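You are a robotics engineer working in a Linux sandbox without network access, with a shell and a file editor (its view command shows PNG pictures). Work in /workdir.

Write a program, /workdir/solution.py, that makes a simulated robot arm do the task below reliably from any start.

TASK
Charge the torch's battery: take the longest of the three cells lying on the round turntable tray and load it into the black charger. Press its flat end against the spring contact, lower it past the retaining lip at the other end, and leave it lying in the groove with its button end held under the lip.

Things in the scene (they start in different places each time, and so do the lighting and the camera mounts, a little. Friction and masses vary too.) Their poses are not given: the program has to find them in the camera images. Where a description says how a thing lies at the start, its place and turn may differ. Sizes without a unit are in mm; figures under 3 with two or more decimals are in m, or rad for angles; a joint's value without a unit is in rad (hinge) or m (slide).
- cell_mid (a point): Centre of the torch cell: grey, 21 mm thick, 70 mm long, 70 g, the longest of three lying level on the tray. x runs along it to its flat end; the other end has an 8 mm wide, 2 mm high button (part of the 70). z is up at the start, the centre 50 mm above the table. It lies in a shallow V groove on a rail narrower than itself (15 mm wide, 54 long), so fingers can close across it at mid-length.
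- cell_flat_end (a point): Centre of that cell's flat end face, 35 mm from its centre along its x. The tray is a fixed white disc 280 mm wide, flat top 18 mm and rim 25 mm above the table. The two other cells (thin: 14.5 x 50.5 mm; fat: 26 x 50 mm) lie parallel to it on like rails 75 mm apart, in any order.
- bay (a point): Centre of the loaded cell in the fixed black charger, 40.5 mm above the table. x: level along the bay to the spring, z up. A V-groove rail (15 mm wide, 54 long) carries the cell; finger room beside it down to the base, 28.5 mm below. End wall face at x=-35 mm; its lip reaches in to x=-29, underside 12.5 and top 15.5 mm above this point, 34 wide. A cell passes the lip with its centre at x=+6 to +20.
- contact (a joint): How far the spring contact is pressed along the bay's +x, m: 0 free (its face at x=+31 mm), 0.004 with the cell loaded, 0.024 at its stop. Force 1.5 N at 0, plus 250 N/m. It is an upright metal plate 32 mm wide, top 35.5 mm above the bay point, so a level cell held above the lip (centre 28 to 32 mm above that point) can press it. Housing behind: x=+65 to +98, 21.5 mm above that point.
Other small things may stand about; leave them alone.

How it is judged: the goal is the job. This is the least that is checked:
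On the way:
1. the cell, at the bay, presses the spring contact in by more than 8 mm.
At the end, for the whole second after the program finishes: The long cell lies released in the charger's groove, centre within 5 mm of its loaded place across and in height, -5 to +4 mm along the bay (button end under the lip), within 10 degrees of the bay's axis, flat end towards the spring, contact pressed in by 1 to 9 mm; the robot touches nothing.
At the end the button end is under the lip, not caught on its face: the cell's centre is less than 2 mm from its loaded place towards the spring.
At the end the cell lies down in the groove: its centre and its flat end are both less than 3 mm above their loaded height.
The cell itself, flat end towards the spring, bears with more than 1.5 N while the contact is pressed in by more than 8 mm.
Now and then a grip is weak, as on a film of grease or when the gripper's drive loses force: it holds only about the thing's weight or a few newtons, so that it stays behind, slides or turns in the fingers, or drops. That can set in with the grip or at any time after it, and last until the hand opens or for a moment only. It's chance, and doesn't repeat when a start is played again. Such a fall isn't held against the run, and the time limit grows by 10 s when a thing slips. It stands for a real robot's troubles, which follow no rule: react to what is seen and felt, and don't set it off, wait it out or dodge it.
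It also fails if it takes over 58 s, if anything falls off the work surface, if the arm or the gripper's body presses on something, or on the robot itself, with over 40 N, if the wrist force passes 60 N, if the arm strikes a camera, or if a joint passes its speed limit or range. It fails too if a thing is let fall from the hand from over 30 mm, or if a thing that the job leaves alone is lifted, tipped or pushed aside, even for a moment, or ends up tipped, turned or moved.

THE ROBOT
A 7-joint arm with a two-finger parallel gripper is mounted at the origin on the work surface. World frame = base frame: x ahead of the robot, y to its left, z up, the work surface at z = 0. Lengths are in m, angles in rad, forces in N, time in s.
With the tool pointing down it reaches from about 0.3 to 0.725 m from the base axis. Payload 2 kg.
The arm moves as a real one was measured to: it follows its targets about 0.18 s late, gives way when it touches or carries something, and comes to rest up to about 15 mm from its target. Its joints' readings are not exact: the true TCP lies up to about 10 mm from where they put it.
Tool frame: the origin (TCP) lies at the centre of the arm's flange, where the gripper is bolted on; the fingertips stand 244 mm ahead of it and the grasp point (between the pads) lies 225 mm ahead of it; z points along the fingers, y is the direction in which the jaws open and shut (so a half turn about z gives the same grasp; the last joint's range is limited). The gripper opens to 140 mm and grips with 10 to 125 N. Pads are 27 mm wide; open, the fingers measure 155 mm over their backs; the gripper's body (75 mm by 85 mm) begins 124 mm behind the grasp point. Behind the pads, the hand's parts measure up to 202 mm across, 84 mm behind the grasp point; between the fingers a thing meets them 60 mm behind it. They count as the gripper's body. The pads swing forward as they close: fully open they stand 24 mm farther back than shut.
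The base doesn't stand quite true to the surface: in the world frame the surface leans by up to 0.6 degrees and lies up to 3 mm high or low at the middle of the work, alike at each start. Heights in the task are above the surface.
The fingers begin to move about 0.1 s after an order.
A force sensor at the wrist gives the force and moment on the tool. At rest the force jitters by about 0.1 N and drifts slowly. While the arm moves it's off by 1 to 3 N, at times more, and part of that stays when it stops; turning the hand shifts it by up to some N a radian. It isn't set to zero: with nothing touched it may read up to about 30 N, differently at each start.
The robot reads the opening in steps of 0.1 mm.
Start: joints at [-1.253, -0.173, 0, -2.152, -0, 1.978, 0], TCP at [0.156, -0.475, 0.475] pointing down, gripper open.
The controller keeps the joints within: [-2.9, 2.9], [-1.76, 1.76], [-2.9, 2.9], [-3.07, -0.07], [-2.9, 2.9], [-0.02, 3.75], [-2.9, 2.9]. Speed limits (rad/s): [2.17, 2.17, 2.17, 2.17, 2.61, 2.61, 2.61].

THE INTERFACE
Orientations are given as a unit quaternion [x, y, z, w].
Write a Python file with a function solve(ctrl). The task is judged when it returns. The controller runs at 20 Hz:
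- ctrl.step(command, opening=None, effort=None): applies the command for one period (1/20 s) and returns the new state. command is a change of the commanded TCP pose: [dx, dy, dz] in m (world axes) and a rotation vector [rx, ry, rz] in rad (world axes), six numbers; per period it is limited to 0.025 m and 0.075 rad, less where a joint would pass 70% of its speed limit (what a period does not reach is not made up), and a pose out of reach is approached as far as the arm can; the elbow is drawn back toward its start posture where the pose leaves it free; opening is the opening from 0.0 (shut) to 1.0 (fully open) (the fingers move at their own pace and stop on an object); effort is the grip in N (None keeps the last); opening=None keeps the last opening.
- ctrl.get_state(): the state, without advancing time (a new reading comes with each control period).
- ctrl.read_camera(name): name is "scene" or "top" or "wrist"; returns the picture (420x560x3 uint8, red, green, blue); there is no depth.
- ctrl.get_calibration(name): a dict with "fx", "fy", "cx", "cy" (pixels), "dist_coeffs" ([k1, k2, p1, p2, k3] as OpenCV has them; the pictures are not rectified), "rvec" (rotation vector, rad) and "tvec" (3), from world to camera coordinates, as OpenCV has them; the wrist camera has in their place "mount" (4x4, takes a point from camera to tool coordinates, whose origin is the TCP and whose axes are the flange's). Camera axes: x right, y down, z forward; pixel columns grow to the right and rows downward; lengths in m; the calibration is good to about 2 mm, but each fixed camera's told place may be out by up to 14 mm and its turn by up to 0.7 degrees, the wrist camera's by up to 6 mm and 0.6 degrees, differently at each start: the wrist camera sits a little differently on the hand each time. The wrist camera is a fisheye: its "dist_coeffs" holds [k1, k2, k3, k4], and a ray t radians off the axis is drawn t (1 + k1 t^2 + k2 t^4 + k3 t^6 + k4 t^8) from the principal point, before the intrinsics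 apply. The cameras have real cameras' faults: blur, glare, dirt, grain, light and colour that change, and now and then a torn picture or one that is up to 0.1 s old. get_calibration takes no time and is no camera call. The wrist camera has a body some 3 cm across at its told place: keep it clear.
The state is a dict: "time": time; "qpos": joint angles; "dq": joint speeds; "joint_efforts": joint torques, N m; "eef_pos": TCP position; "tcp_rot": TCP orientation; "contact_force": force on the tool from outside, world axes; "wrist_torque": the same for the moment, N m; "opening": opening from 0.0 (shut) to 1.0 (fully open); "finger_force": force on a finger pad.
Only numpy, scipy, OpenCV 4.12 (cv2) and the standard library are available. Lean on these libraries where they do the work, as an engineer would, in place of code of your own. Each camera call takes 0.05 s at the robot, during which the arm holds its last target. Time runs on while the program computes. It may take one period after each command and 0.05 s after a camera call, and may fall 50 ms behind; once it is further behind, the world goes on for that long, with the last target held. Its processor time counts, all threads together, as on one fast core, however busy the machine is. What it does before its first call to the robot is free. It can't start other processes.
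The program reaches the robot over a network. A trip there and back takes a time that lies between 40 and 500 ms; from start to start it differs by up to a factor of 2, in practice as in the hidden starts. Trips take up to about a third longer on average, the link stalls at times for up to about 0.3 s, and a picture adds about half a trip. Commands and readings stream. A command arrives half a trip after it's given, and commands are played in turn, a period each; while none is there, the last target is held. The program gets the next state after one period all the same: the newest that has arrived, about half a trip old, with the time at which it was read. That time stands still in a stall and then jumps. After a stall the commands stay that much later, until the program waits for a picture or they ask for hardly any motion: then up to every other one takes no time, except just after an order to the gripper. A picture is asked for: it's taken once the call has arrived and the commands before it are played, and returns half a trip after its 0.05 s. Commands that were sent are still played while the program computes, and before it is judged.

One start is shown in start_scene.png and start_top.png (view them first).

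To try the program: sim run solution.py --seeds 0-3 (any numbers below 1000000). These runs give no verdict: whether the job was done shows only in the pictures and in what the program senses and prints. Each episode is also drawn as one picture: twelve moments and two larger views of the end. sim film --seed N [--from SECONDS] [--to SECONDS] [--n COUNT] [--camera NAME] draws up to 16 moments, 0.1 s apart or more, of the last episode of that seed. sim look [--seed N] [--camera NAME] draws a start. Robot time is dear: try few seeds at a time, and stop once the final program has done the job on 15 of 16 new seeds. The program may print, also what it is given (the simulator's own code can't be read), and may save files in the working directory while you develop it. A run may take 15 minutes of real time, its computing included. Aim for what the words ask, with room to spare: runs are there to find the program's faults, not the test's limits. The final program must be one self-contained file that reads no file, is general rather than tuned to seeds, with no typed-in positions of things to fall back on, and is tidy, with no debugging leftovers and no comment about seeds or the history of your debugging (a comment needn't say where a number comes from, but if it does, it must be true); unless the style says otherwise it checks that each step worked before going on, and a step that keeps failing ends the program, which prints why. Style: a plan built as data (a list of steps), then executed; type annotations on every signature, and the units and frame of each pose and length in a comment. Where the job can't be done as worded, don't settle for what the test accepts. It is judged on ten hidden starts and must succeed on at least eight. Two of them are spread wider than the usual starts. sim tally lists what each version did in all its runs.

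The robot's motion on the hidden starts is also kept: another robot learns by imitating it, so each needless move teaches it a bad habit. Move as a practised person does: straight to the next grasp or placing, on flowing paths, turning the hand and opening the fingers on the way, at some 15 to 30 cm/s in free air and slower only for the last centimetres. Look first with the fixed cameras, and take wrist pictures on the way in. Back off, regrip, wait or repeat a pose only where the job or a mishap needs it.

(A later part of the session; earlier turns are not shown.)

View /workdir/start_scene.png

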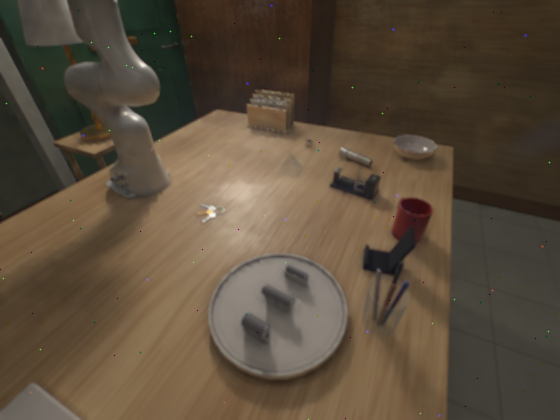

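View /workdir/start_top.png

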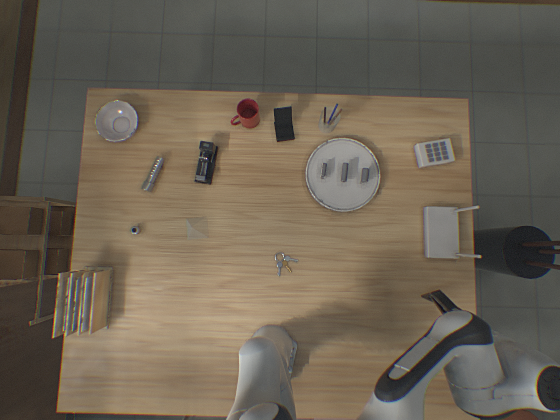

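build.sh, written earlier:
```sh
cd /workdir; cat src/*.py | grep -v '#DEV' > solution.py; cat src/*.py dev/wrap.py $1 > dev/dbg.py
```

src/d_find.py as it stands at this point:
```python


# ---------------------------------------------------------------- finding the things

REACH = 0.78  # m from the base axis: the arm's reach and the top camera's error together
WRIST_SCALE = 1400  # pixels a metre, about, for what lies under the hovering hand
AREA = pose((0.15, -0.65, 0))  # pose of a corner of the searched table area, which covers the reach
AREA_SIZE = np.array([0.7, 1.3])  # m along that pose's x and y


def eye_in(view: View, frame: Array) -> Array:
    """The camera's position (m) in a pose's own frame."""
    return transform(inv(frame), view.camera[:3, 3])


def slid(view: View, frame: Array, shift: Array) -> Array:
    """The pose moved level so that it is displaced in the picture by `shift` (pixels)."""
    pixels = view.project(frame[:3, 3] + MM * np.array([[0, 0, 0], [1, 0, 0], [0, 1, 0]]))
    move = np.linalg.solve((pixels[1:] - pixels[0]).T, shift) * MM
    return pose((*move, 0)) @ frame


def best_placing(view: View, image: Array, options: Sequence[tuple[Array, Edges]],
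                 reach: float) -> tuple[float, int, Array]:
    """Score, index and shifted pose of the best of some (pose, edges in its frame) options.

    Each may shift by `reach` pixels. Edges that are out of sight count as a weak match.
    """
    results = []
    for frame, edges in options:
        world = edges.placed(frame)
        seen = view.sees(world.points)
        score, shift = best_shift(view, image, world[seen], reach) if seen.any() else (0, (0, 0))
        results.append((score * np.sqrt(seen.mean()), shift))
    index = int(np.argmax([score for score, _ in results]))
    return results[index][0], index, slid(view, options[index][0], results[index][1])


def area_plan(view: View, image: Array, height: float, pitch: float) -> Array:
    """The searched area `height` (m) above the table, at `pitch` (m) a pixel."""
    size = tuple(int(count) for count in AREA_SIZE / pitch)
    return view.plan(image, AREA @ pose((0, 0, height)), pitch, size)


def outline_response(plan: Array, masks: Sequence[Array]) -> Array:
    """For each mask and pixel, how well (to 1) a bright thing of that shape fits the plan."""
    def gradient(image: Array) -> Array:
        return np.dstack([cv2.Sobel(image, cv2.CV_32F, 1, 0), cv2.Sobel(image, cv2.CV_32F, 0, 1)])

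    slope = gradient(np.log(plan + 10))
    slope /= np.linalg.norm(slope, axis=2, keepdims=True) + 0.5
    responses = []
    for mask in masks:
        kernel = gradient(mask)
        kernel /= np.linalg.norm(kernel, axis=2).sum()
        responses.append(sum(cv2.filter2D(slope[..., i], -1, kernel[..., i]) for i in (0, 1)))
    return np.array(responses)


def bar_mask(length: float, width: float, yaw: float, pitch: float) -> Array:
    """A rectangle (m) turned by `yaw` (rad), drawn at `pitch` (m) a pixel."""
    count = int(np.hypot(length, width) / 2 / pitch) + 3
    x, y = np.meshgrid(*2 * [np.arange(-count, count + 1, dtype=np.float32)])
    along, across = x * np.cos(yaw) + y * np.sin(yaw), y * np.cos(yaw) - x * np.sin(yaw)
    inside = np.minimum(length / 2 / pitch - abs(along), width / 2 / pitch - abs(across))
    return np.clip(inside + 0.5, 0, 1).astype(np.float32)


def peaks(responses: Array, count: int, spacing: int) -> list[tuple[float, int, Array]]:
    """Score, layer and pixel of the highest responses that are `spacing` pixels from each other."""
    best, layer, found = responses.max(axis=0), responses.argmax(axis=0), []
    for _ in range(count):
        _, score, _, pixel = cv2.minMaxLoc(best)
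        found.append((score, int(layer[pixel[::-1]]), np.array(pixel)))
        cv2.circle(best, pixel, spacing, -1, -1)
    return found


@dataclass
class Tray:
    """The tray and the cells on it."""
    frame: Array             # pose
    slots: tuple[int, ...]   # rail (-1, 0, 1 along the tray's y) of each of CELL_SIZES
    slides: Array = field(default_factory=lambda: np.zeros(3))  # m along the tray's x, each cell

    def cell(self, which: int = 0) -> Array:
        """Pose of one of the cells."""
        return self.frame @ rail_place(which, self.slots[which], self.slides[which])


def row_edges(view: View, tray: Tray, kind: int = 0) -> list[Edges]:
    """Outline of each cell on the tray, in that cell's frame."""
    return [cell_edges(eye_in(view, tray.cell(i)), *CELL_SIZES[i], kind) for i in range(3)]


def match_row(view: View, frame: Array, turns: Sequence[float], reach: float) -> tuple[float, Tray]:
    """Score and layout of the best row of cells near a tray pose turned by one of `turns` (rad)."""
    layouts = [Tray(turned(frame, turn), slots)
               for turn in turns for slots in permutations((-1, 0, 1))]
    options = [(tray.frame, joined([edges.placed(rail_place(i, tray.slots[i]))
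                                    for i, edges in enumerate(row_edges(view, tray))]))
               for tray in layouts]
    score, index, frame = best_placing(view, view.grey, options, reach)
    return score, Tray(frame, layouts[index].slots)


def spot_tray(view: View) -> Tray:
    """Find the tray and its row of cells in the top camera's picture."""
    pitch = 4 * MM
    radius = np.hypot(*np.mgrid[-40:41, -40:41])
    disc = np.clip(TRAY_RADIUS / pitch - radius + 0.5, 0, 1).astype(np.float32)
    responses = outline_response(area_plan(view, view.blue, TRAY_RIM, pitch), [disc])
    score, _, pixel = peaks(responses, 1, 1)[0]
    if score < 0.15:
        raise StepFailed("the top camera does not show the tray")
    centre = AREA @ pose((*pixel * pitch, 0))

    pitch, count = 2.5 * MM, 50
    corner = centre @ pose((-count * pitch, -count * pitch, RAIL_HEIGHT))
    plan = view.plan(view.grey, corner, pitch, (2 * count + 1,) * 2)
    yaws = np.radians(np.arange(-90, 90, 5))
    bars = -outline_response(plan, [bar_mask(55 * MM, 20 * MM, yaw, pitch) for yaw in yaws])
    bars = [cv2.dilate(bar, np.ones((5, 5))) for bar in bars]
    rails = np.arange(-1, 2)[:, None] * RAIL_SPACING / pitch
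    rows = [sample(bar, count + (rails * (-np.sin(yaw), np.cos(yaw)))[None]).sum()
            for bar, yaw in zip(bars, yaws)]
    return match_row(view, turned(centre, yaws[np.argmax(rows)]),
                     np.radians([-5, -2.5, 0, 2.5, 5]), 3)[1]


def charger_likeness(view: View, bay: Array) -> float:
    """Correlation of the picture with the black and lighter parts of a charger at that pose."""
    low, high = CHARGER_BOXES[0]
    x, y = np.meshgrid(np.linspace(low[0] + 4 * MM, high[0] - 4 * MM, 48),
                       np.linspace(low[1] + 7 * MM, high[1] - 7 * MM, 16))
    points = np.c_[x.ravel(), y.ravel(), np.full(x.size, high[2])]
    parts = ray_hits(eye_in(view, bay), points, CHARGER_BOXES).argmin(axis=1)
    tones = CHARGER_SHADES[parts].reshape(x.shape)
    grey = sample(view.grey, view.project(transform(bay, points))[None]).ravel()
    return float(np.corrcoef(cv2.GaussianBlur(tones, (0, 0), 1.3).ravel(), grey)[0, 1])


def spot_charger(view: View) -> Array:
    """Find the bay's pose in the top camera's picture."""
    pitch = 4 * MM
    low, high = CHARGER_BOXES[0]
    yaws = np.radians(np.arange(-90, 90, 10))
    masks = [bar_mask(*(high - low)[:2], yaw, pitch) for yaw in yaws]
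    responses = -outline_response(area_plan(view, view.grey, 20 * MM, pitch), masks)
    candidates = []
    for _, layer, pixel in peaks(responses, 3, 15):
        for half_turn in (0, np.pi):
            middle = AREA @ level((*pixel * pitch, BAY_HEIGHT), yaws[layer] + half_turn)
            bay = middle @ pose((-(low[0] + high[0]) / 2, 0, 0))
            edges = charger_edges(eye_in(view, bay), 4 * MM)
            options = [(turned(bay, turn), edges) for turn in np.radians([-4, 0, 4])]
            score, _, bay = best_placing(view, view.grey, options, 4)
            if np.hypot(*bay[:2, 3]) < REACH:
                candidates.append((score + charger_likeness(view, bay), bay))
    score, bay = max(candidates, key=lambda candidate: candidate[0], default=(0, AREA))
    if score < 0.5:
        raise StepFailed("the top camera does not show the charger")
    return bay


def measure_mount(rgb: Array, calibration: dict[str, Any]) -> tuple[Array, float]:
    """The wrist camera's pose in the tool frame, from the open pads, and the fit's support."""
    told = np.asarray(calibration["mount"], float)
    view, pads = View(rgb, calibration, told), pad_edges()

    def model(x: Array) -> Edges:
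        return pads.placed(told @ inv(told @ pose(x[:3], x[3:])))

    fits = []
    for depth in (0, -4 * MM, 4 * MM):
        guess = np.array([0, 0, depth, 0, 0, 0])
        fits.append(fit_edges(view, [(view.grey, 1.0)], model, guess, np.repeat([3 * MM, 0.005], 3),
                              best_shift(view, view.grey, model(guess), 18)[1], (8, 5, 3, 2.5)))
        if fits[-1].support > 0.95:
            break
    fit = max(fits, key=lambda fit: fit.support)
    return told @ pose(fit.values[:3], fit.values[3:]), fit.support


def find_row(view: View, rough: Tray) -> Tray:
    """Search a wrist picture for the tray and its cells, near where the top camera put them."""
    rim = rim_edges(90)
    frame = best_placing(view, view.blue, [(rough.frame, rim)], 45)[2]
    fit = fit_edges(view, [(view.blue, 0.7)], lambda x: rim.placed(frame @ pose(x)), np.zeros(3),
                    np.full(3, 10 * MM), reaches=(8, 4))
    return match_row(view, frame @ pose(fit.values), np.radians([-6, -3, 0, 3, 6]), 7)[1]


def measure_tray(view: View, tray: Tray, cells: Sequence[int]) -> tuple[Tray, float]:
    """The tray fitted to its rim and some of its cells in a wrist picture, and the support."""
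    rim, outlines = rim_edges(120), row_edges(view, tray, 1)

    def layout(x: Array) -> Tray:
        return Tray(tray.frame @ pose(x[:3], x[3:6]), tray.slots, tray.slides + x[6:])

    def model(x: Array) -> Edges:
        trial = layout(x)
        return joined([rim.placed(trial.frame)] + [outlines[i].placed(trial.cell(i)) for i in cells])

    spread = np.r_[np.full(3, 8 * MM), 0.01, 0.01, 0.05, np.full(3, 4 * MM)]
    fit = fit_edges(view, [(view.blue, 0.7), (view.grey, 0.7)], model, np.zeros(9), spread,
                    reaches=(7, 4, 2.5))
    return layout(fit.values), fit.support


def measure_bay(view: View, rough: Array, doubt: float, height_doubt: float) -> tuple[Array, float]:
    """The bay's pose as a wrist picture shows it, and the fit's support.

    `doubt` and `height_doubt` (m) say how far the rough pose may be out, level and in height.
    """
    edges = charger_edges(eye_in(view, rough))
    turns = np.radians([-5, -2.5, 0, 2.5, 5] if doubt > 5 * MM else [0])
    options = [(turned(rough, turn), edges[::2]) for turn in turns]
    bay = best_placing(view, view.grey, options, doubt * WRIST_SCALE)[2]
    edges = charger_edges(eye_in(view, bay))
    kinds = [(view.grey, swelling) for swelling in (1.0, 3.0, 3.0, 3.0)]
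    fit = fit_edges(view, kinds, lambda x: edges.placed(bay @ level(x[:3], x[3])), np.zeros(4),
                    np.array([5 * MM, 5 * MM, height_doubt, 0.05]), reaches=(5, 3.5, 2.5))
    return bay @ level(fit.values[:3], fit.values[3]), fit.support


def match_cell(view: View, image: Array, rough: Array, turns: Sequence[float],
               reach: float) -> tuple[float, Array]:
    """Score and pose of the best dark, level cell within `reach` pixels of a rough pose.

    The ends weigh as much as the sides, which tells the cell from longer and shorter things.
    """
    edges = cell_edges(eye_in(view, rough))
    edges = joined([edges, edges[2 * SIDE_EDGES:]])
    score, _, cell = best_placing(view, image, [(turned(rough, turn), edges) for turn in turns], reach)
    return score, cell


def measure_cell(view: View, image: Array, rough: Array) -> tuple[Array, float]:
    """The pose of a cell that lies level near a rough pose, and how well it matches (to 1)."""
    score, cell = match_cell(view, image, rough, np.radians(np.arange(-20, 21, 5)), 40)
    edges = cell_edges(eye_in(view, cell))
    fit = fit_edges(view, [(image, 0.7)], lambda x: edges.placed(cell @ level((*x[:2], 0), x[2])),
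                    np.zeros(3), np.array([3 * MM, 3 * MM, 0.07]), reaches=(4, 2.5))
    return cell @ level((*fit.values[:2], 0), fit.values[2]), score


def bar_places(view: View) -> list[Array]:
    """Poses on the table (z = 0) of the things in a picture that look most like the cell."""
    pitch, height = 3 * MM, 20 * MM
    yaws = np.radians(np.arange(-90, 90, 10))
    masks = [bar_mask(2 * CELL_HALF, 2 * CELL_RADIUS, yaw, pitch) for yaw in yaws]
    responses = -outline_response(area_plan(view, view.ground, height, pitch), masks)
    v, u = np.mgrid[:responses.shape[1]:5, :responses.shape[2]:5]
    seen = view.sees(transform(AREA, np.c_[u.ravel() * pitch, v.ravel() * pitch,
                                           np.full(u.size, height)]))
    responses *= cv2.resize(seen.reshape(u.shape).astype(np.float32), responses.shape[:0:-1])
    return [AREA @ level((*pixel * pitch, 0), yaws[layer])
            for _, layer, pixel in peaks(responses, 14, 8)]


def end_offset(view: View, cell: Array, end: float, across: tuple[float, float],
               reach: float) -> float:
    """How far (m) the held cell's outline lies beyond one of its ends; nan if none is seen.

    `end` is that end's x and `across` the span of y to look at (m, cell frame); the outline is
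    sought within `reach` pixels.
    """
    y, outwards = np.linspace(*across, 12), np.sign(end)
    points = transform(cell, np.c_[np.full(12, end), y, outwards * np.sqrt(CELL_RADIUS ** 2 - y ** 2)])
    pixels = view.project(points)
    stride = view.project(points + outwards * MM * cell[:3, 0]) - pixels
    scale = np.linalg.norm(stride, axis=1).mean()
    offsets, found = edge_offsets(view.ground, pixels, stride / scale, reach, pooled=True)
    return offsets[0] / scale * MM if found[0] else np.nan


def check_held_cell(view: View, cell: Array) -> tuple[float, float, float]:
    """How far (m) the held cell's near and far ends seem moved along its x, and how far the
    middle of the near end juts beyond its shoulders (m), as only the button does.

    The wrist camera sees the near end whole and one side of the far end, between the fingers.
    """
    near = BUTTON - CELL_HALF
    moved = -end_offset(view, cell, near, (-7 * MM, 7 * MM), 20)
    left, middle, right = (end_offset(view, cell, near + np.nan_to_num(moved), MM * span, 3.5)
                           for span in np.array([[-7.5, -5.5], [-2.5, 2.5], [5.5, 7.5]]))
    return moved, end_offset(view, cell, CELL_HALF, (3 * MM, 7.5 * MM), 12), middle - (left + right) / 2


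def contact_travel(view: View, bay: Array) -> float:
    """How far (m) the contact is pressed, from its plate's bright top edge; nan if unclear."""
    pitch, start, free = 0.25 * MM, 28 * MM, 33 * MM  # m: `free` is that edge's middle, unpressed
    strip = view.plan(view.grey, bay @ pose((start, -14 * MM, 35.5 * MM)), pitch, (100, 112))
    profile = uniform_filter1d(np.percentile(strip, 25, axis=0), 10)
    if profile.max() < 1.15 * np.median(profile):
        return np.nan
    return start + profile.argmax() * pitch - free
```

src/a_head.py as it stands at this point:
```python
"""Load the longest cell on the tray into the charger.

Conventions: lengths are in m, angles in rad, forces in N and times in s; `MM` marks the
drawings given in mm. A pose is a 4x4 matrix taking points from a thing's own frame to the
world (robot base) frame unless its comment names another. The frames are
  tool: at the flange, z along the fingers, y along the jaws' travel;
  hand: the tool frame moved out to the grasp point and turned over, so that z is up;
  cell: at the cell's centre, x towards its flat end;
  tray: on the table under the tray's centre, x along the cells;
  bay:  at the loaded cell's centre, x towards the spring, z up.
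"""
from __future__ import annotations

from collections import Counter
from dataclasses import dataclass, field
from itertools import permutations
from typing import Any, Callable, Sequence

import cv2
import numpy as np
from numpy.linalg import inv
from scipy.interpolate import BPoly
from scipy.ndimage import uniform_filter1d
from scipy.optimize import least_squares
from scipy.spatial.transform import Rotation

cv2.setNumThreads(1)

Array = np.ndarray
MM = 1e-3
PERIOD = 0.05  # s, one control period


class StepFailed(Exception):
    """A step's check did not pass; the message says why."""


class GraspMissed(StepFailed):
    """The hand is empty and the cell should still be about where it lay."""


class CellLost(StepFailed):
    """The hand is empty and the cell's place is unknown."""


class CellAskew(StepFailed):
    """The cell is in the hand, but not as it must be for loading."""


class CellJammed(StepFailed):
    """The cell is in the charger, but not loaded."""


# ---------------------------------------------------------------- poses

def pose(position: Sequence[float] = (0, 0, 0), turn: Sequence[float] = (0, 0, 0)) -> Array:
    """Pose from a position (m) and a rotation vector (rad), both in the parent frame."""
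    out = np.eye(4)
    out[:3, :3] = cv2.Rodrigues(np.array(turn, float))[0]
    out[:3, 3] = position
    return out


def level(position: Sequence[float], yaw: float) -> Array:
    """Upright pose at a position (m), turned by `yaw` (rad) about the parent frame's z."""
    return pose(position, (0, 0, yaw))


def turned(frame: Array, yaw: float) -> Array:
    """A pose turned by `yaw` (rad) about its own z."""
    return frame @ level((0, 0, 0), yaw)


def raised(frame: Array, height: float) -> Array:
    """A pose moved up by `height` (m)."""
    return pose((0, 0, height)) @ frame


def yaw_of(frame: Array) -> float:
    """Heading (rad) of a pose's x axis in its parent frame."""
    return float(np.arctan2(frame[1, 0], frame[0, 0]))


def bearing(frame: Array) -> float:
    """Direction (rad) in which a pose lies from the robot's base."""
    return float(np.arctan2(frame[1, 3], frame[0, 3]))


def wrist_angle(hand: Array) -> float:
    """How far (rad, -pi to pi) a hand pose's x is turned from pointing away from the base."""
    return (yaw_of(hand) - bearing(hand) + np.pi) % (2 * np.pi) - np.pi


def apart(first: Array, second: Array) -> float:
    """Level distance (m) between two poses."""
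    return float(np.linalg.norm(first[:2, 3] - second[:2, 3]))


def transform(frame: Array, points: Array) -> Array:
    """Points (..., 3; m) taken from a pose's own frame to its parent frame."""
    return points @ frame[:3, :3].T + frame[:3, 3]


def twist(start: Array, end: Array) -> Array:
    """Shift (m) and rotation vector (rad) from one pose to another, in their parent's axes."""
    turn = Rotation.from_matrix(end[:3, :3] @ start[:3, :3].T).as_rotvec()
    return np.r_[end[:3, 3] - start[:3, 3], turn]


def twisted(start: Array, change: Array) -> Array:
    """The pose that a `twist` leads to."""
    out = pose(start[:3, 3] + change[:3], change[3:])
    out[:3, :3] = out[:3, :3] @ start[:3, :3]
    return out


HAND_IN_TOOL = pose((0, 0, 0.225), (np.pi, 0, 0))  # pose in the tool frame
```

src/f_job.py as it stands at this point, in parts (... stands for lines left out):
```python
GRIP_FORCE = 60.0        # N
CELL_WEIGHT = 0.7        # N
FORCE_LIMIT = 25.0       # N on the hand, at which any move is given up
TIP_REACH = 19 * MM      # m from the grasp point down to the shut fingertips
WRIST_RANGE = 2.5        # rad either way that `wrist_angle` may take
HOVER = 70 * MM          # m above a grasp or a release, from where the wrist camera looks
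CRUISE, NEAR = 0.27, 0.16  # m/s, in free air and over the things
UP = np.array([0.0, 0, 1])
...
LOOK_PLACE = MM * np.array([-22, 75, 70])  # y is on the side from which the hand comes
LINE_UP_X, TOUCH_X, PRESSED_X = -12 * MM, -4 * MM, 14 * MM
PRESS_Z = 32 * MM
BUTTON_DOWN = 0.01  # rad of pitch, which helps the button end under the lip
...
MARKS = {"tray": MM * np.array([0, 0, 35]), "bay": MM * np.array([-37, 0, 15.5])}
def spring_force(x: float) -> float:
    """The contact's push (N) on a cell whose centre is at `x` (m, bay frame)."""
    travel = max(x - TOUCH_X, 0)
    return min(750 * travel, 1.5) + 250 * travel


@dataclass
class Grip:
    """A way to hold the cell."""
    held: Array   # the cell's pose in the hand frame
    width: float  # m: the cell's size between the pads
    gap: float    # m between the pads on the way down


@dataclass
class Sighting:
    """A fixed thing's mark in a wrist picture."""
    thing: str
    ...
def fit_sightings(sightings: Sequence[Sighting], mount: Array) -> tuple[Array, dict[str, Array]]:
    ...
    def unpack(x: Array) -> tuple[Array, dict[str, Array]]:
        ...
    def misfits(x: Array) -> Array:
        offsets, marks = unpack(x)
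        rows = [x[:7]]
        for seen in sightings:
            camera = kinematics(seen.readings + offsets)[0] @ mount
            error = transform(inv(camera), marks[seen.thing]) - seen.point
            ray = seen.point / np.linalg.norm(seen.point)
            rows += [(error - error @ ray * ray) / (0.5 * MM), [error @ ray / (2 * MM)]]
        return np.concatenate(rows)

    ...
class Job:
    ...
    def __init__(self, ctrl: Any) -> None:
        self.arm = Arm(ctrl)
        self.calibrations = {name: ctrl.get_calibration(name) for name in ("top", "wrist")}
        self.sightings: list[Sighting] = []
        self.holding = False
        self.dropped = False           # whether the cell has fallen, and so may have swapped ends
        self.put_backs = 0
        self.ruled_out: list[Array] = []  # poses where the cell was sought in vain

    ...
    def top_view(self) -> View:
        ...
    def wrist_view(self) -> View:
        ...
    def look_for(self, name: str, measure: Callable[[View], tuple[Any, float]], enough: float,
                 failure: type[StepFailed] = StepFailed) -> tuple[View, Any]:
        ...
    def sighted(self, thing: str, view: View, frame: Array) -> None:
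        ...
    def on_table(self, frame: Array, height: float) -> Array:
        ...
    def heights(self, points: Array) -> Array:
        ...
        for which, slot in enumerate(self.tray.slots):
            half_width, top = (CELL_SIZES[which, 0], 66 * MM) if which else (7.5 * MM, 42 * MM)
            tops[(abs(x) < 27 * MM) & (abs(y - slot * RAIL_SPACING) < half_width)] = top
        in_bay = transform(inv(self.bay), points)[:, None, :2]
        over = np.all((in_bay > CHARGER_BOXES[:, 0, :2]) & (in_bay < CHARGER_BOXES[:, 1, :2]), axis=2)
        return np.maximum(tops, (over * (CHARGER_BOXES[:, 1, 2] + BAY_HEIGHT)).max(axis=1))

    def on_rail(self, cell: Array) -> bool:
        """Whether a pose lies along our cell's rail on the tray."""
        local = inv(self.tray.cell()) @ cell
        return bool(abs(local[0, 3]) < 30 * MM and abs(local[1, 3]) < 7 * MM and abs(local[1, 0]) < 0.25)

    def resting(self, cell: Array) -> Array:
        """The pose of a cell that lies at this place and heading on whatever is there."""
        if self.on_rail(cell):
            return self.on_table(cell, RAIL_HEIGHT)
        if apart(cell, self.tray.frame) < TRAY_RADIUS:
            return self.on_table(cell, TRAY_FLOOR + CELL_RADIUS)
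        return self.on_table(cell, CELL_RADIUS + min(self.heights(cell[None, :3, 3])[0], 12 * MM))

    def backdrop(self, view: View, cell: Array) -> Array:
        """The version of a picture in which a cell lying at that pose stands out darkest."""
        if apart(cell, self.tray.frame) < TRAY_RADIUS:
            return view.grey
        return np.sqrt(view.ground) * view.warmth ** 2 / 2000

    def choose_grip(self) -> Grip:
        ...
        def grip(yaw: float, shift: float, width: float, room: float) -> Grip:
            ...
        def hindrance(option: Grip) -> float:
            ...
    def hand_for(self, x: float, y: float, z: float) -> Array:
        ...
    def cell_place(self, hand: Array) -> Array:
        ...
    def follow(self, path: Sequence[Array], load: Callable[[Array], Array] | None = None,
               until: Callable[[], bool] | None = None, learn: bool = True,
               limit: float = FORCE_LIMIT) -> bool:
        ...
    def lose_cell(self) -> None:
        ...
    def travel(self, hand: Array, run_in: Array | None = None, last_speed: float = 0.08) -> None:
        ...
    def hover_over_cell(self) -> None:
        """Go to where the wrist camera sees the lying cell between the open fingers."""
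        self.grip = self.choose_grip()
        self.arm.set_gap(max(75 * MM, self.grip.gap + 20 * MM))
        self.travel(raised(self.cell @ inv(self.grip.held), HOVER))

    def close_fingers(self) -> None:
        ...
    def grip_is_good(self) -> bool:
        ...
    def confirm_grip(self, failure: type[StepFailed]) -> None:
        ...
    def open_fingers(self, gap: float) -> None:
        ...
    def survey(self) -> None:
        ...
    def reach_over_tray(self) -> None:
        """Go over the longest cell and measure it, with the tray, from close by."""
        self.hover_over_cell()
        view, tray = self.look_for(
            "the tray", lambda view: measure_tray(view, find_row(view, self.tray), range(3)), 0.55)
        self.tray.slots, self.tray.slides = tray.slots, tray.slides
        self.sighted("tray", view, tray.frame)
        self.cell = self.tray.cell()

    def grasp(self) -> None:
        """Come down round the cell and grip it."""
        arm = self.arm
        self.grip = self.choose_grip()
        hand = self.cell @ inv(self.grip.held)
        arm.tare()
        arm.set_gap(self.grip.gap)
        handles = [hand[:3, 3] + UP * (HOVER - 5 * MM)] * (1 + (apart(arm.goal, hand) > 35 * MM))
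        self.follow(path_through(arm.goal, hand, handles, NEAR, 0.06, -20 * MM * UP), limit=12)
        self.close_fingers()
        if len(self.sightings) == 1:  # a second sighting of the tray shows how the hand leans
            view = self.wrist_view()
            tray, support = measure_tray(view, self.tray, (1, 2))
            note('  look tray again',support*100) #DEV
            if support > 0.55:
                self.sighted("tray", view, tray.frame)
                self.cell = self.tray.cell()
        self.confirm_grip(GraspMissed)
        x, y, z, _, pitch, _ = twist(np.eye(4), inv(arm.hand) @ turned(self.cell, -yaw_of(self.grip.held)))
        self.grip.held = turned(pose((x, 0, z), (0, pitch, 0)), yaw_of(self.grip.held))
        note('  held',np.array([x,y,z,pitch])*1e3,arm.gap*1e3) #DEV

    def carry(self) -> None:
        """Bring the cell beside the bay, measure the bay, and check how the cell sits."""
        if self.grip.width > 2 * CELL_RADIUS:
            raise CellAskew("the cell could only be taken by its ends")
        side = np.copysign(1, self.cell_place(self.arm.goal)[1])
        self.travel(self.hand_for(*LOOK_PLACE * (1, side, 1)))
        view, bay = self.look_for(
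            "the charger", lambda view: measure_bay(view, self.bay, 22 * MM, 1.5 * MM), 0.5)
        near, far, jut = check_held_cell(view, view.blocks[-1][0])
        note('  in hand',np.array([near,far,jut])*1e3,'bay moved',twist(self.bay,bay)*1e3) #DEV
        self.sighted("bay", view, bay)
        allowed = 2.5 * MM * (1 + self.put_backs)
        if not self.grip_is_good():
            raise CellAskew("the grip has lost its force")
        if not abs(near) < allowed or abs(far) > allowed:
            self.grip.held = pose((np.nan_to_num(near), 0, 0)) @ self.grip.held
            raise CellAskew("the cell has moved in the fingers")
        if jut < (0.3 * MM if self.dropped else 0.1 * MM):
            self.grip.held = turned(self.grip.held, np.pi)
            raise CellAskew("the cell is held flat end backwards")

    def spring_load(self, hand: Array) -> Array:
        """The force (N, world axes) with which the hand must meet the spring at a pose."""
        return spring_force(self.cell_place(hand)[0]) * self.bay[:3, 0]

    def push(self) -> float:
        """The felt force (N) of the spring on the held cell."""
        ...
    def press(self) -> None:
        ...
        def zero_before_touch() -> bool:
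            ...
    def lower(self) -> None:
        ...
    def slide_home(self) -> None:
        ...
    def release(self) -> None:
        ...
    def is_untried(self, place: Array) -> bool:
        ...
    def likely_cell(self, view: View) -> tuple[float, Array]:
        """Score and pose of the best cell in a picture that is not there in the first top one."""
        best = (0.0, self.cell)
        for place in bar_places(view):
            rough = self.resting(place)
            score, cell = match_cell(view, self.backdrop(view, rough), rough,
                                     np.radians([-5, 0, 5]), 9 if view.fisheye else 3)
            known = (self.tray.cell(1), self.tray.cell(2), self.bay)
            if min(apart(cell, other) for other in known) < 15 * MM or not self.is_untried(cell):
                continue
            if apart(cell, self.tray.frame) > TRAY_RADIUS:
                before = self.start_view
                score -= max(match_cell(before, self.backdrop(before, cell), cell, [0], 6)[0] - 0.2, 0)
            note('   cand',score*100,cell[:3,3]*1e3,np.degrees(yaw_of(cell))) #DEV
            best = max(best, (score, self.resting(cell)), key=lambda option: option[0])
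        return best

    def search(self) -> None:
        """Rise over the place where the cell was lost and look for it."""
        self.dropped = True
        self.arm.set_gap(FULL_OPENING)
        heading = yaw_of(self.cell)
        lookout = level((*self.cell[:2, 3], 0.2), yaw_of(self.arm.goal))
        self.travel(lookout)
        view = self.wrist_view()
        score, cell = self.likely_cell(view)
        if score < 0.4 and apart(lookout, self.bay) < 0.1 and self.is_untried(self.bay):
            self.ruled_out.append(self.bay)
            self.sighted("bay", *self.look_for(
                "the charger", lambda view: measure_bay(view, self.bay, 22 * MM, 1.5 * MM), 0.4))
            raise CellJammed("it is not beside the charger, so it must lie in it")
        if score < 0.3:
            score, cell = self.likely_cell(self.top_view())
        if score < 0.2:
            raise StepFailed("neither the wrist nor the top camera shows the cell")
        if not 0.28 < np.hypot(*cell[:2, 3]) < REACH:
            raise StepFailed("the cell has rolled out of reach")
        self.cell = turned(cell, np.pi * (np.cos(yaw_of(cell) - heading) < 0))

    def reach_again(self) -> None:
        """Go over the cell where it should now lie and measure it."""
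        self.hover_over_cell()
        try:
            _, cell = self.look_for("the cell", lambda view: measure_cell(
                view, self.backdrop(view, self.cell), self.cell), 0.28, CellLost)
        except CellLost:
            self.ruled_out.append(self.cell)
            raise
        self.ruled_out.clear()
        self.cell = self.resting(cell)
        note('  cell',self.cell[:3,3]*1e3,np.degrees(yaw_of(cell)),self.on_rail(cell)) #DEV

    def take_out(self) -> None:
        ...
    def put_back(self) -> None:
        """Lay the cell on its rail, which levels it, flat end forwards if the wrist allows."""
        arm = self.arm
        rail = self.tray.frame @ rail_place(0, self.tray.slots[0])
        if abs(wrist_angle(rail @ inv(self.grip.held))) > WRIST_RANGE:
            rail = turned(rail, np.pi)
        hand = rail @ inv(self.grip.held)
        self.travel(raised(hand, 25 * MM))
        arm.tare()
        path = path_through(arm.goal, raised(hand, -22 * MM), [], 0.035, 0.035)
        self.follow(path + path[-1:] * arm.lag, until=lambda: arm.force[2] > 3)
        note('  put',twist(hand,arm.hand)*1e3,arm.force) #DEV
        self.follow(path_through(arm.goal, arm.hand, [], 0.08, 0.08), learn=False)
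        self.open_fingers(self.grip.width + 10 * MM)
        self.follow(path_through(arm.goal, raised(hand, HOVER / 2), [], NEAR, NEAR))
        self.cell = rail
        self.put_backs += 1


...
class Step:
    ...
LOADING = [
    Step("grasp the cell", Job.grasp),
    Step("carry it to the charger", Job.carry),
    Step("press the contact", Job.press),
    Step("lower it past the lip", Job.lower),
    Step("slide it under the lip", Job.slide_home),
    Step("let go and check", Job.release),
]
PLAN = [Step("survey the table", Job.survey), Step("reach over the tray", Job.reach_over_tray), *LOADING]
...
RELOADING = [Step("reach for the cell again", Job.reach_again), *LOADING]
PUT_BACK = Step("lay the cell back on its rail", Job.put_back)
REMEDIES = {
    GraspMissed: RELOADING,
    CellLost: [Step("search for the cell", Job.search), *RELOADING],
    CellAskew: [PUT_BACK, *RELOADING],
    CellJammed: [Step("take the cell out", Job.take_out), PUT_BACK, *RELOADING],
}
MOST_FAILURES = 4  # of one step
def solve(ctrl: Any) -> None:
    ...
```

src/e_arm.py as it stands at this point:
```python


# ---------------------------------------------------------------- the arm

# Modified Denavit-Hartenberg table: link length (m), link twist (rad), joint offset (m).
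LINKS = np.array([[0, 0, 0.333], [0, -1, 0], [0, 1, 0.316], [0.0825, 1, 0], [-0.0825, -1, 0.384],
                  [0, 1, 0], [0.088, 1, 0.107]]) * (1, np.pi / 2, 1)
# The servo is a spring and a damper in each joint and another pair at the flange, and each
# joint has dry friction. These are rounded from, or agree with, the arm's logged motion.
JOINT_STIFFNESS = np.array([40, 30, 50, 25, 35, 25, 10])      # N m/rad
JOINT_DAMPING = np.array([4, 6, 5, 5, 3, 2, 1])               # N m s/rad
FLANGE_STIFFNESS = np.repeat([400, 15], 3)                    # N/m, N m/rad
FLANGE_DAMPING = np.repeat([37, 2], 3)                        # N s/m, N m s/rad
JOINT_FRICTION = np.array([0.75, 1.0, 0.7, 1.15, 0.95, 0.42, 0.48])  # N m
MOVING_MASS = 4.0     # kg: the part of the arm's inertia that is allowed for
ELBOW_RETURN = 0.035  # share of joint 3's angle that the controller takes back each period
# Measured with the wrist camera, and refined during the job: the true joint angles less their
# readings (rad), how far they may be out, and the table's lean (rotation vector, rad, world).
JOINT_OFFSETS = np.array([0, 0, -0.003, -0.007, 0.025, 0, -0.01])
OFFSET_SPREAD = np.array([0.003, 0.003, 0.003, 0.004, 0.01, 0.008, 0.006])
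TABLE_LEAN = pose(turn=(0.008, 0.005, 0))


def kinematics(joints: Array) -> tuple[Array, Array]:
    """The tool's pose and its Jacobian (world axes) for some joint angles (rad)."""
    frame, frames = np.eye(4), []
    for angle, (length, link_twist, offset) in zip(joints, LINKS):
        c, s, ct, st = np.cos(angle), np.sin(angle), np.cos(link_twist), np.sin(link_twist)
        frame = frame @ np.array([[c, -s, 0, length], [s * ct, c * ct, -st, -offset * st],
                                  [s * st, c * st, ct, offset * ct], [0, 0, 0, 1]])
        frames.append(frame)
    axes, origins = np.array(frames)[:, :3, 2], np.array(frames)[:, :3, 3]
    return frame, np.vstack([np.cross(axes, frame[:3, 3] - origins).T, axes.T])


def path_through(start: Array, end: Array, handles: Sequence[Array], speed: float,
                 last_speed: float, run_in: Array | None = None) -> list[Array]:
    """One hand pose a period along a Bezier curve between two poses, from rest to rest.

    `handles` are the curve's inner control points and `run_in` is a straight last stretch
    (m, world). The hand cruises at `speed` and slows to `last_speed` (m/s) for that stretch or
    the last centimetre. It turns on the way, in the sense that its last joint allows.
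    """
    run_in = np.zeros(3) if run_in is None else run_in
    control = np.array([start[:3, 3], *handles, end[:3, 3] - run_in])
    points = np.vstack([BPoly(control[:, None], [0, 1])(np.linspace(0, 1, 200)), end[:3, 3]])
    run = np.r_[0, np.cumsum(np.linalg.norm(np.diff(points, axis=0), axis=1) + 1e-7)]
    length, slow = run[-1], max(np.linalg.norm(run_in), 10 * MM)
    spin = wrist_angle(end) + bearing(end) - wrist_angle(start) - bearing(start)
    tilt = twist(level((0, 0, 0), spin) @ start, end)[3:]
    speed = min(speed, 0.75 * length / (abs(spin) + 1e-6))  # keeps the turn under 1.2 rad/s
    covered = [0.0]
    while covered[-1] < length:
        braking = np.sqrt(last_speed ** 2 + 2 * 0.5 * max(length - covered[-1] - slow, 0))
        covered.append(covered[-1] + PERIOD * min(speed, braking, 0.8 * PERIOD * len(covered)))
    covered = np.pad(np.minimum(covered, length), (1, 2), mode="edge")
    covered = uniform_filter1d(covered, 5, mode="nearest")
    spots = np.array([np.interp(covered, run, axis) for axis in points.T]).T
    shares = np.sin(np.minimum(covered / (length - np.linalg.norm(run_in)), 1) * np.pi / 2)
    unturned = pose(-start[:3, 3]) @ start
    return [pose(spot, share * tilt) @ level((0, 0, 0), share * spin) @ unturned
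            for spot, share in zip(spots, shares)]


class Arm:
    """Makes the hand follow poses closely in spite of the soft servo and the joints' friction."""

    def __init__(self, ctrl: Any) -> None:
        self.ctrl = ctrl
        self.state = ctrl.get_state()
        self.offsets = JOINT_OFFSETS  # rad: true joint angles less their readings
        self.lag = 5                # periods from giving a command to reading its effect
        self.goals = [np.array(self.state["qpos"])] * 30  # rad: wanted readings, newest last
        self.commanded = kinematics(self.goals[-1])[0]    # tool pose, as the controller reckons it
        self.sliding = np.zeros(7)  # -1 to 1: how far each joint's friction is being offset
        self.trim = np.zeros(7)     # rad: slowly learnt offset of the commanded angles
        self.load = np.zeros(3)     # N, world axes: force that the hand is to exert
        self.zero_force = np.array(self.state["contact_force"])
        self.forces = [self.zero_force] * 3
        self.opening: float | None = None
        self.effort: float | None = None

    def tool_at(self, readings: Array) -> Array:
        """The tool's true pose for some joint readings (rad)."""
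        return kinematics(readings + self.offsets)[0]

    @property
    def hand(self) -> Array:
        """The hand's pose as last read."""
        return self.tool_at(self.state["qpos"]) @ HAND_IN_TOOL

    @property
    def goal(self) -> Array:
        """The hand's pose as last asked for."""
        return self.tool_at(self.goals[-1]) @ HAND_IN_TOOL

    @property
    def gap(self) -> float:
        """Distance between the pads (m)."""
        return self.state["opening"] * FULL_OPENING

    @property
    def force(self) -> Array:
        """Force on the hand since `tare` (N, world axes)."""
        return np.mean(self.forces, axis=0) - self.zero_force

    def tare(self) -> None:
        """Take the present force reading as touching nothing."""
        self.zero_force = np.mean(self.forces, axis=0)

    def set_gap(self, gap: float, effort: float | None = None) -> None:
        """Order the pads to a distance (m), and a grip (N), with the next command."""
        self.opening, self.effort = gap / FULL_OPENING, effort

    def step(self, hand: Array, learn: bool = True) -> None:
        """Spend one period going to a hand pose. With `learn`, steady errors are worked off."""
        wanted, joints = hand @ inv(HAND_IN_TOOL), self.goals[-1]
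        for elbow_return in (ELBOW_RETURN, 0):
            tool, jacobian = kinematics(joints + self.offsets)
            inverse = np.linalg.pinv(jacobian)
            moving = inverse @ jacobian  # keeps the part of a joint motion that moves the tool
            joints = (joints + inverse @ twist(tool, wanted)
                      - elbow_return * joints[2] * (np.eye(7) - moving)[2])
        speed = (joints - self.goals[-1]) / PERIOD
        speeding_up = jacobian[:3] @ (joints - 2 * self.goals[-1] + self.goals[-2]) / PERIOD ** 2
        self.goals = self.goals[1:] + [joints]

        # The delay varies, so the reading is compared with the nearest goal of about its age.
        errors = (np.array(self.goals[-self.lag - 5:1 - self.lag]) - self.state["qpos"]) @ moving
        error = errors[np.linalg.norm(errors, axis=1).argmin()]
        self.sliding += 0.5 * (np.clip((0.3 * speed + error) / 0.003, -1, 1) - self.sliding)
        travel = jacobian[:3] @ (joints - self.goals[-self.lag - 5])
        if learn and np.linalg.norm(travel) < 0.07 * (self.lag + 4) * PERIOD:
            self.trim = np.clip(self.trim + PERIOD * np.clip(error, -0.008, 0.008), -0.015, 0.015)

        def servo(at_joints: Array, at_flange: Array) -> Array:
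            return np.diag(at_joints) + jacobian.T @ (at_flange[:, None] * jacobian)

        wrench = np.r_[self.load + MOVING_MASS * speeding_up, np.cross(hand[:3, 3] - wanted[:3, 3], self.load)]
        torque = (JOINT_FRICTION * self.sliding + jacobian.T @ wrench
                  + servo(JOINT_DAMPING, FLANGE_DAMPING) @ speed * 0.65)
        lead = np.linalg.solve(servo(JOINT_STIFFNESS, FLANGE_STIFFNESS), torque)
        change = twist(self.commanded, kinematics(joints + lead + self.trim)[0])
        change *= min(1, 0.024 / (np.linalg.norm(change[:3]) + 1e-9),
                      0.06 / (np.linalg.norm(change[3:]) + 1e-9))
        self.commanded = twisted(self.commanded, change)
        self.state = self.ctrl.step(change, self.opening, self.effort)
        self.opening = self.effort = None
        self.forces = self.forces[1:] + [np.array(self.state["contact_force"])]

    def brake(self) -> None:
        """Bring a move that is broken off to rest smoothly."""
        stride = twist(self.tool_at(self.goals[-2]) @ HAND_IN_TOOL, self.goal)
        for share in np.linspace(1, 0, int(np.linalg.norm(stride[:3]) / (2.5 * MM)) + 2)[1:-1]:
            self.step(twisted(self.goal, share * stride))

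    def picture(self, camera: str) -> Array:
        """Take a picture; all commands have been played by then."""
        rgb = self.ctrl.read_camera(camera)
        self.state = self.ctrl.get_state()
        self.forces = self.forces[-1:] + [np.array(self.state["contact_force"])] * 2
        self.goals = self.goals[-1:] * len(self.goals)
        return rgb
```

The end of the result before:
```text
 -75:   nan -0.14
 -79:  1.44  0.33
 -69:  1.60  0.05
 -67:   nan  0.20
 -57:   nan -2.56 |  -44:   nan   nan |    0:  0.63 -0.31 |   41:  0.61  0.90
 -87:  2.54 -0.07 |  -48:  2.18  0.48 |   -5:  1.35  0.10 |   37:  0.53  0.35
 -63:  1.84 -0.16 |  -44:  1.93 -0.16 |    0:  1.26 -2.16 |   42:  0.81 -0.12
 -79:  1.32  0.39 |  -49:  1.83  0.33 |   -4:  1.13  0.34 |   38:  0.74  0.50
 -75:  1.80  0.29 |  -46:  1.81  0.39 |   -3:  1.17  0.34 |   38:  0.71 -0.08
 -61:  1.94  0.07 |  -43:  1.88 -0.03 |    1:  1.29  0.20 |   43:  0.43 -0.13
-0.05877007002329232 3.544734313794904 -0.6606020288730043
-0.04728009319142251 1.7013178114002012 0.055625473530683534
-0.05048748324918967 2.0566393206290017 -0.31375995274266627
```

```bash
cd /workdir; python3 - <<'E'
s=open('src/d_find.py').read()
i=s.index("def end_offset");j=s.index("def contact_travel")
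s=s[:i]+'''def end_jut(view: View, image: Array, cell: Array, sign: int) -> float:
    """How far (m) the middle of a lying cell's end stands beyond its shoulder; nan if unclear.

    `sign` picks the end along the pose's x. A button shows about 2 mm, a flat end none. The
    cell's darker side is used, because a highlight hides the shoulder on the other.
    """
    end_in_view = sign * eye_in(view, cell)[0] > CELL_HALF

    def outline(inner: float, outer: float, near: float, reach: float) -> tuple[float, float]:
        y = np.linspace(inner, outer, 6)
        z = np.sqrt(CELL_RADIUS ** 2 - y ** 2) * (-1 if end_in_view else 1)
        points = transform(cell, np.c_[np.full(6, sign * near), y, z])
        pixels = view.project(points)
        stride = view.project(points + sign * MM * cell[:3, 0]) - pixels
        scale = np.linalg.norm(stride, axis=1).mean()
        offset, found = edge_offsets(image, pixels, stride / scale, reach, pooled=True)
        brightness = sample(image, (pixels - 3 * stride)[None]).mean()
        return brightness, near + offset[0] / scale * MM if found[0] else np.nan

    _, shoulder, side = min((*outline(side * 6 * MM, side * 8.5 * MM, CELL_HALF - MM, 6), side)
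                            for side in (-1, 1))
    if np.isnan(shoulder):
        return np.nan
    return outline(0, side * 2.5 * MM, shoulder + 0.7 * MM, 4)[1] - shoulder


'''+s[j:]
open('src/d_find.py','w').write(s)
s=open('src/a_head.py').read()
s=s.replace('''class GraspMissed(StepFailed):
    """The hand is empty and the cell should still be about where it lay."""''','''class GraspMissed(StepFailed):
    """The hand is empty and has to come at the lying cell anew."""''')
open('src/a_head.py','w').write(s)
s=open('src/f_job.py').read()
s=s.replace("""        self.dropped = False           # whether the cell has fallen, and so may have swapped ends
        self.put_backs = 0
""","").replace("        self.dropped = True\n","").replace("        self.put_backs += 1\n","")
s=s.replace("""        self.travel(raised(self.cell @ inv(self.grip.held), HOVER))
""",'''        self.travel(self.cell @ inv(self.grip.held) @ pose((15 * MM, 0, HOVER)))

    def check_ends(self, view: View) -> None:
        """See the button at the end near the camera; if in doubt, compare with the other end."""
        if self.grip.by_ends:
            return
        near = end_jut(view, view.grey if self.on_tray(self.cell) else view.ground, self.cell, -1)
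        note('  jut',near*1e3) #DEV
        if near < 0.8 * MM:
            beyond = self.cell @ inv(self.grip.held) @ pose((0.11, 0, HOVER))
            self.follow(path_through(self.arm.goal, beyond, [], NEAR, 0.08) + [beyond] * 3)
            view = self.wrist_view()
            far = end_jut(view, view.grey if self.on_tray(self.cell) else view.ground, self.cell, 1)
            note('  far jut',far*1e3) #DEV
            if far > near + 0.5 * MM:
                self.cell = turned(self.cell, np.pi)
                raise GraspMissed("the cell lies the other way round")
''')
s=s.replace("""        self.sighted("tray", view, tray.frame)
        self.cell = self.tray.cell()

""","""        self.sighted("tray", view, tray.frame)
        self.cell = self.tray.cell()
        self.check_ends(view)

""").replace("            _, cell = self.look_for(\"the cell\"","            view, cell = self.look_for(\"the cell\"").replace("self.on_rail(cell)) #DEV\n","self.on_rail(cell)) #DEV\n        self.check_ends(view)\n")
s=s.replace("""    gap: float    # m between the pads on the way down
""",'''    gap: float    # m between the pads on the way down

    @property
    def by_ends(self) -> bool:
        """Whether the pads press on the cell's ends, not its sides."""
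        return self.width > 2 * CELL_RADIUS
''').replace("        if self.grip.width > 2 * CELL_RADIUS:","        if self.grip.by_ends:")
s=s.replace('''    def on_rail(''','''    def on_tray(self, cell: Array) -> bool:
        """Whether a pose lies over the tray."""
        return apart(cell, self.tray.frame) < TRAY_RADIUS

    def on_rail(''').replace("        if apart(cell, self.tray.frame) < TRAY_RADIUS:","        if self.on_tray(cell):").replace("if apart(cell, self.tray.frame) > TRAY_RADIUS:","if not self.on_tray(cell):")
i=s.index("        side = np.copysign");j=s.index("    def spring_load")
s=s[:i]+'''        side = np.copysign(1, self.cell_place(self.arm.goal)[1])
        self.travel(self.hand_for(*LOOK_PLACE * (1, side, 1)))
        view, bay = self.look_for(
            "the charger", lambda view: measure_bay(view, self.bay, 22 * MM, 1.5 * MM), 0.5)
        note('  bay moved',twist(self.bay,bay)*1e3,self.arm.gap*1e3) #DEV
        self.sighted("bay", view, bay)
        if not self.grip_is_good():
            raise CellAskew("the grip has lost its force")

'''+s[j:]
s=s.replace("measure the bay, and check how the cell sits.","measure the bay, and check the grip.").replace("/ (0.5 * MM), [error","/ (0.7 * MM), [error")
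open('src/f_job.py','w').write(s)

s=open('dev/ba2.py').read()
s=s.replace("NP=3+6+6","""exec('def load'+open('dev/lib.py').read().split('def load')[1])
for f in RUNS[:4]:
    R=load(f);g=len(G);h,gr=pics(R,'reach over')[0],pics(R,'grasp')[0];T=Tray(*gr['tray']);sl=T.slides
    for r,cs in((h,range(3)),(gr,(1,2))): T=tray(g,r['state']['qpos'],r['mount'],r['v'],T,cs,sl)
    for r in pics(R,'carry')[-1:]+pics(R,'press')+pics(R,'let go'): B=bay(g,r['state']['qpos'],r['mount'],r['v'],r['bay'],.015)
    G.append((T.frame,B))
NP=3+6+6""")
open('dev/ba2.py','w').write(s)
E
time python3 dev/ba2.py
```

```text
q [ -0.29  -0.13  -2.84  -8.71  27.1    0.6  -15.73] plane [ 2.11 11.83  9.5 ]
[[  4.62  -4.11   5.09  -6.04   6.52  -3.99  -3.64   9.43 -13.8   -2.09  -0.65  -0.62  -0.37   0.82  -1.94]
 [  1.36 -26.31  -2.23  -6.81   4.33  -6.4   -1.13   0.19  10.82  -0.61  -0.03  -0.59   0.68   1.21  -1.21]
 [  4.77  -1.2   -3.66  -3.91   5.15  -8.66   2.41   1.32   8.62  -0.24  -0.52  -0.88  -0.64  -0.68  -1.43]
 [ -2.38   1.9   -0.66  -7.16   2.48  -8.43   2.04   1.56   3.91   0.26  -0.28  -0.72  -0.52  -0.04  -1.2 ]
 [ 17.    -2.8   22.13  -2.09   0.61 -28.6    0.55  -1.78  -7.21   0.23  -0.57  -0.59  -0.7    0.32  -0.2 ]
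 [  4.13  -0.68   3.05  -0.77   0.21   7.85   0.05   1.18   0.94  -0.27  -0.42  -0.97  -0.87   0.65  -1.27]
 [  0.56  -1.04   0.09   0.11   0.02   6.07   1.47   0.75   7.27  -0.48  -0.39  -0.6   -0.56  -0.33  -1.88]
 [  5.8    0.04  -7.35  -1.14   1.14  17.54   2.02   1.98   9.64  -1.12  -0.53  -0.5   -0.71  -0.02  -0.71]]
[ 0.13 -1.6   0.15  0.06  0.03 -1.85  0.1  -1.34 -0.09 -0.04  0.02 -1.44  1.66 -0.03  0.07  0.25]
[0.49 0.5  0.56 0.45 0.44 0.45 0.53 0.64 0.46 0.53 0.6  0.89 0.75 1.37 0.56 0.63 0.76 0.4  0.32 0.32 0.36 0.53 0.61 0.34 0.43 0.37 0.34 0.76 0.95 0.7  0.8  0.88 0.77 0.71 0.53 0.5  0.42 0.73 1.03
 0.44 0.45 0.45 0.53 0.89 0.48 0.49 0.55]
[3.96 2.7  2.43 3.47 1.27 2.27 4.19 1.17 1.65 2.8 ]

real	0m39.377s
user	0m47.977s
sys	0m0.480s
```

```bash
cd /workdir; sed -i 's/JOINT_OFFSETS = np.array.*/JOINT_OFFSETS = np.array([0, 0, -0.003, -0.008, 0.027, 0, -0.015])/; s/turn=(0.008, 0.005, 0)/turn=(0.009, 0.006, 0)/' src/e_arm.py
cat > dev/drop.tpl <<'E'
FIRED=[]
def HOOK(j):
    k=len(REC)-CUR[1]
    if CUR[0].startswith('STEP') and k==KK and not FIRED: FIRED.append(len(REC));j.arm.set_gap(.024);print('  >> drop',j.arm.state['time'],j.arm.goal[:3,3].round(3))
    if FIRED and len(REC)==FIRED[0]+3: j.arm.set_gap(0,60)
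E
cat > drop.sh <<'E'
cd /workdir; sed "s/STEP/$2/; s/KK/$3/" dev/drop.tpl > dev/inj.py; sh build.sh dev/inj.py; sim run dev/dbg.py --seeds $1 | grep -v -e printed -e ' run$' -e sighted -e 'look the'
E
sh drop.sh 10 carry 16; sh drop.sh 12 carry 7
```

```text
seed 10: ran (34.65 s, 0.81 s of it while the program computed)
  peaks (forces smoothed over 0.04 s; joint_speed as a share of its limit): {'wrist_N': 10.92, 'joint_speed': 0.54}
      mount 98.7 4
      jut 1.5
      look tray again 80.7
      held [-1.1  1.1 -5.6 -6.7] 17.3
      >> drop 7.4 [0.509 0.189 0.133]
    Could not carry it to the charger: the cell slipped out of the fingers.
       cand 9.2 [ 584.3 -114.4   23. ] 15.0
       cand 41.6 [496.3 -88.7  12. ] 80.0
       cand 13.3 [ 684.  -134.    22.4] -45.0
       cand -4.6 [504.2  85.9  13.5] 0.0
       cand -0.7 [441.  100.6  13.8] -25.0
       cand -1.3 [439.2 100.6  14.1] -25.0
       cand 1.4 [553.6  94.5  13.2] 20.0
       cand 1.3 [532.8  89.3  13.3] 10.0
       cand -1.3 [478.6  88.4  13.6] -10.0
       cand 6.0 [ 583.1 -117.9   23.2] 5.0
       cand 2.4 [659.2 -86.2  23. ] 5.0
       cand 11.6 [414.6 133.   14.3] -35.0
       cand 3.0 [586.6 111.6  13.2] 35.0
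      cell [498.5 -88.7  11.9] 79.8 False
      jut 3.5
      held [ -0.8   1.7 -12.5   0.3] 16.6
      bay moved [  3.   -8.3   0.4  -0.1   0.1 -11.2] 20.0
    Could not carry it to the charger: the grip has lost its force.
      put [ 1.6 -0.1 -2.   0.9 -2.7 -2. ] [-1.  -1.8  4.8]
      cell [484.7 306.8  55. ] 14.1 True
      jut 0.7
      far jut 0.5
      held [-0.4  0.  -5.5 -2.1] 17.5
      bay moved [-1.5  0.5  0.2 -0.   0.  -0.1] 17.4
      pressed 73.3 [ 0.9  0.3  0.3 -0.   0.  -0.3] [13.5  0.5 32.7] [-6.5  0.1  1.7]
      lowered True [14.   0.1  0.2] [-7.3  1.4  5.8] [ 609.  -140.    41.8] [503.4 234.2   4.5]
      home True [ 1.4  0.1 -0.2] [-3.  0. -1.] [-2.7  0.7  4.4]
      release [ 1.4  0.1 -0.2]
      final 4.0 33.3
    The cell is loaded.
    /workdir/data/r_1799219962510.pkl
seed 10 drawn, picture: /workdir/pics/film_16_10.png
seed 12: ran (21.04 s, 0.74 s of it while the program computed)
  peaks (forces smoothed over 0.04 s; joint_speed as a share of its limit): {'wrist_N': 8.08, 'joint_speed': 0.46}
      mount 100.0 4
      jut nan
      look tray again 84.0
      held [-3.2  0.  -6.  -1.2] 17.2
      >> drop 5.6417 [ 0.439 -0.026  0.09 ]
    Could not carry it to the charger: the cell slipped out of the fingers.
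       cand 20.8 [498.6 281.9  29. ] -15.0
       cand 47.1 [464.5 162.8  16.1] 5.0
       cand 26.6 [453.1 159.8  16.2] -5.0
       cand 12.0 [307.  -98.2  14.7] -95.0
       cand 18.9 [320.7 -46.5  15.1] 65.0
       cand 5.6 [489.  280.7  29.2] -5.0
       cand 13.1 [310.4 -72.8  14.9] 75.0
       cand 17.8 [590.7 289.7  28.6] 45.0
       cand 21.7 [ 429.2 -122.3   31.8] 15.0
       cand 16.0 [ 377.5 -219.3   13.2] -35.0
       cand 10.2 [ 322.2 -125.9   14.4] -85.0
       cand 26.0 [428.7 -43.7  32.5] 10.0
       cand 24.4 [554.7 -13.4  31.9] -45.0
       cand 25.8 [533.5   5.2  32.2] -35.0
      cell [463.7 175.7  16.3] -3.7 False
      jut 0.3
      far jut 0.3
      held [ -1.1  -0.6 -11.9   0.6] 16.5
      bay moved [-6.4 -4.9  0.   0.2 -0.4 39. ] 16.5
      pressed 76.0 [-0.6  0.6  0.4 -0.   0.  -2.2] [12.1 -0.5 32.4] [-5.7 -0.8  0.6]
      lowered True [14.3  0.7 -0. ] [-6.7 -0.5  4.5] [511.8 295.8  47. ] [ 456.4 -105.8    3.1]
      home True [ 1.   0.8 -0.2] [-3. -0. -1.] [-2.1 -0.8  4.3]
      release [ 1.   0.8 -0.2]
      final 3.3 19.6
    The cell is loaded.
    /workdir/data/r_1799220005844.pkl
seed 12 drawn, picture: /workdir/pics/film_17_12.png
```

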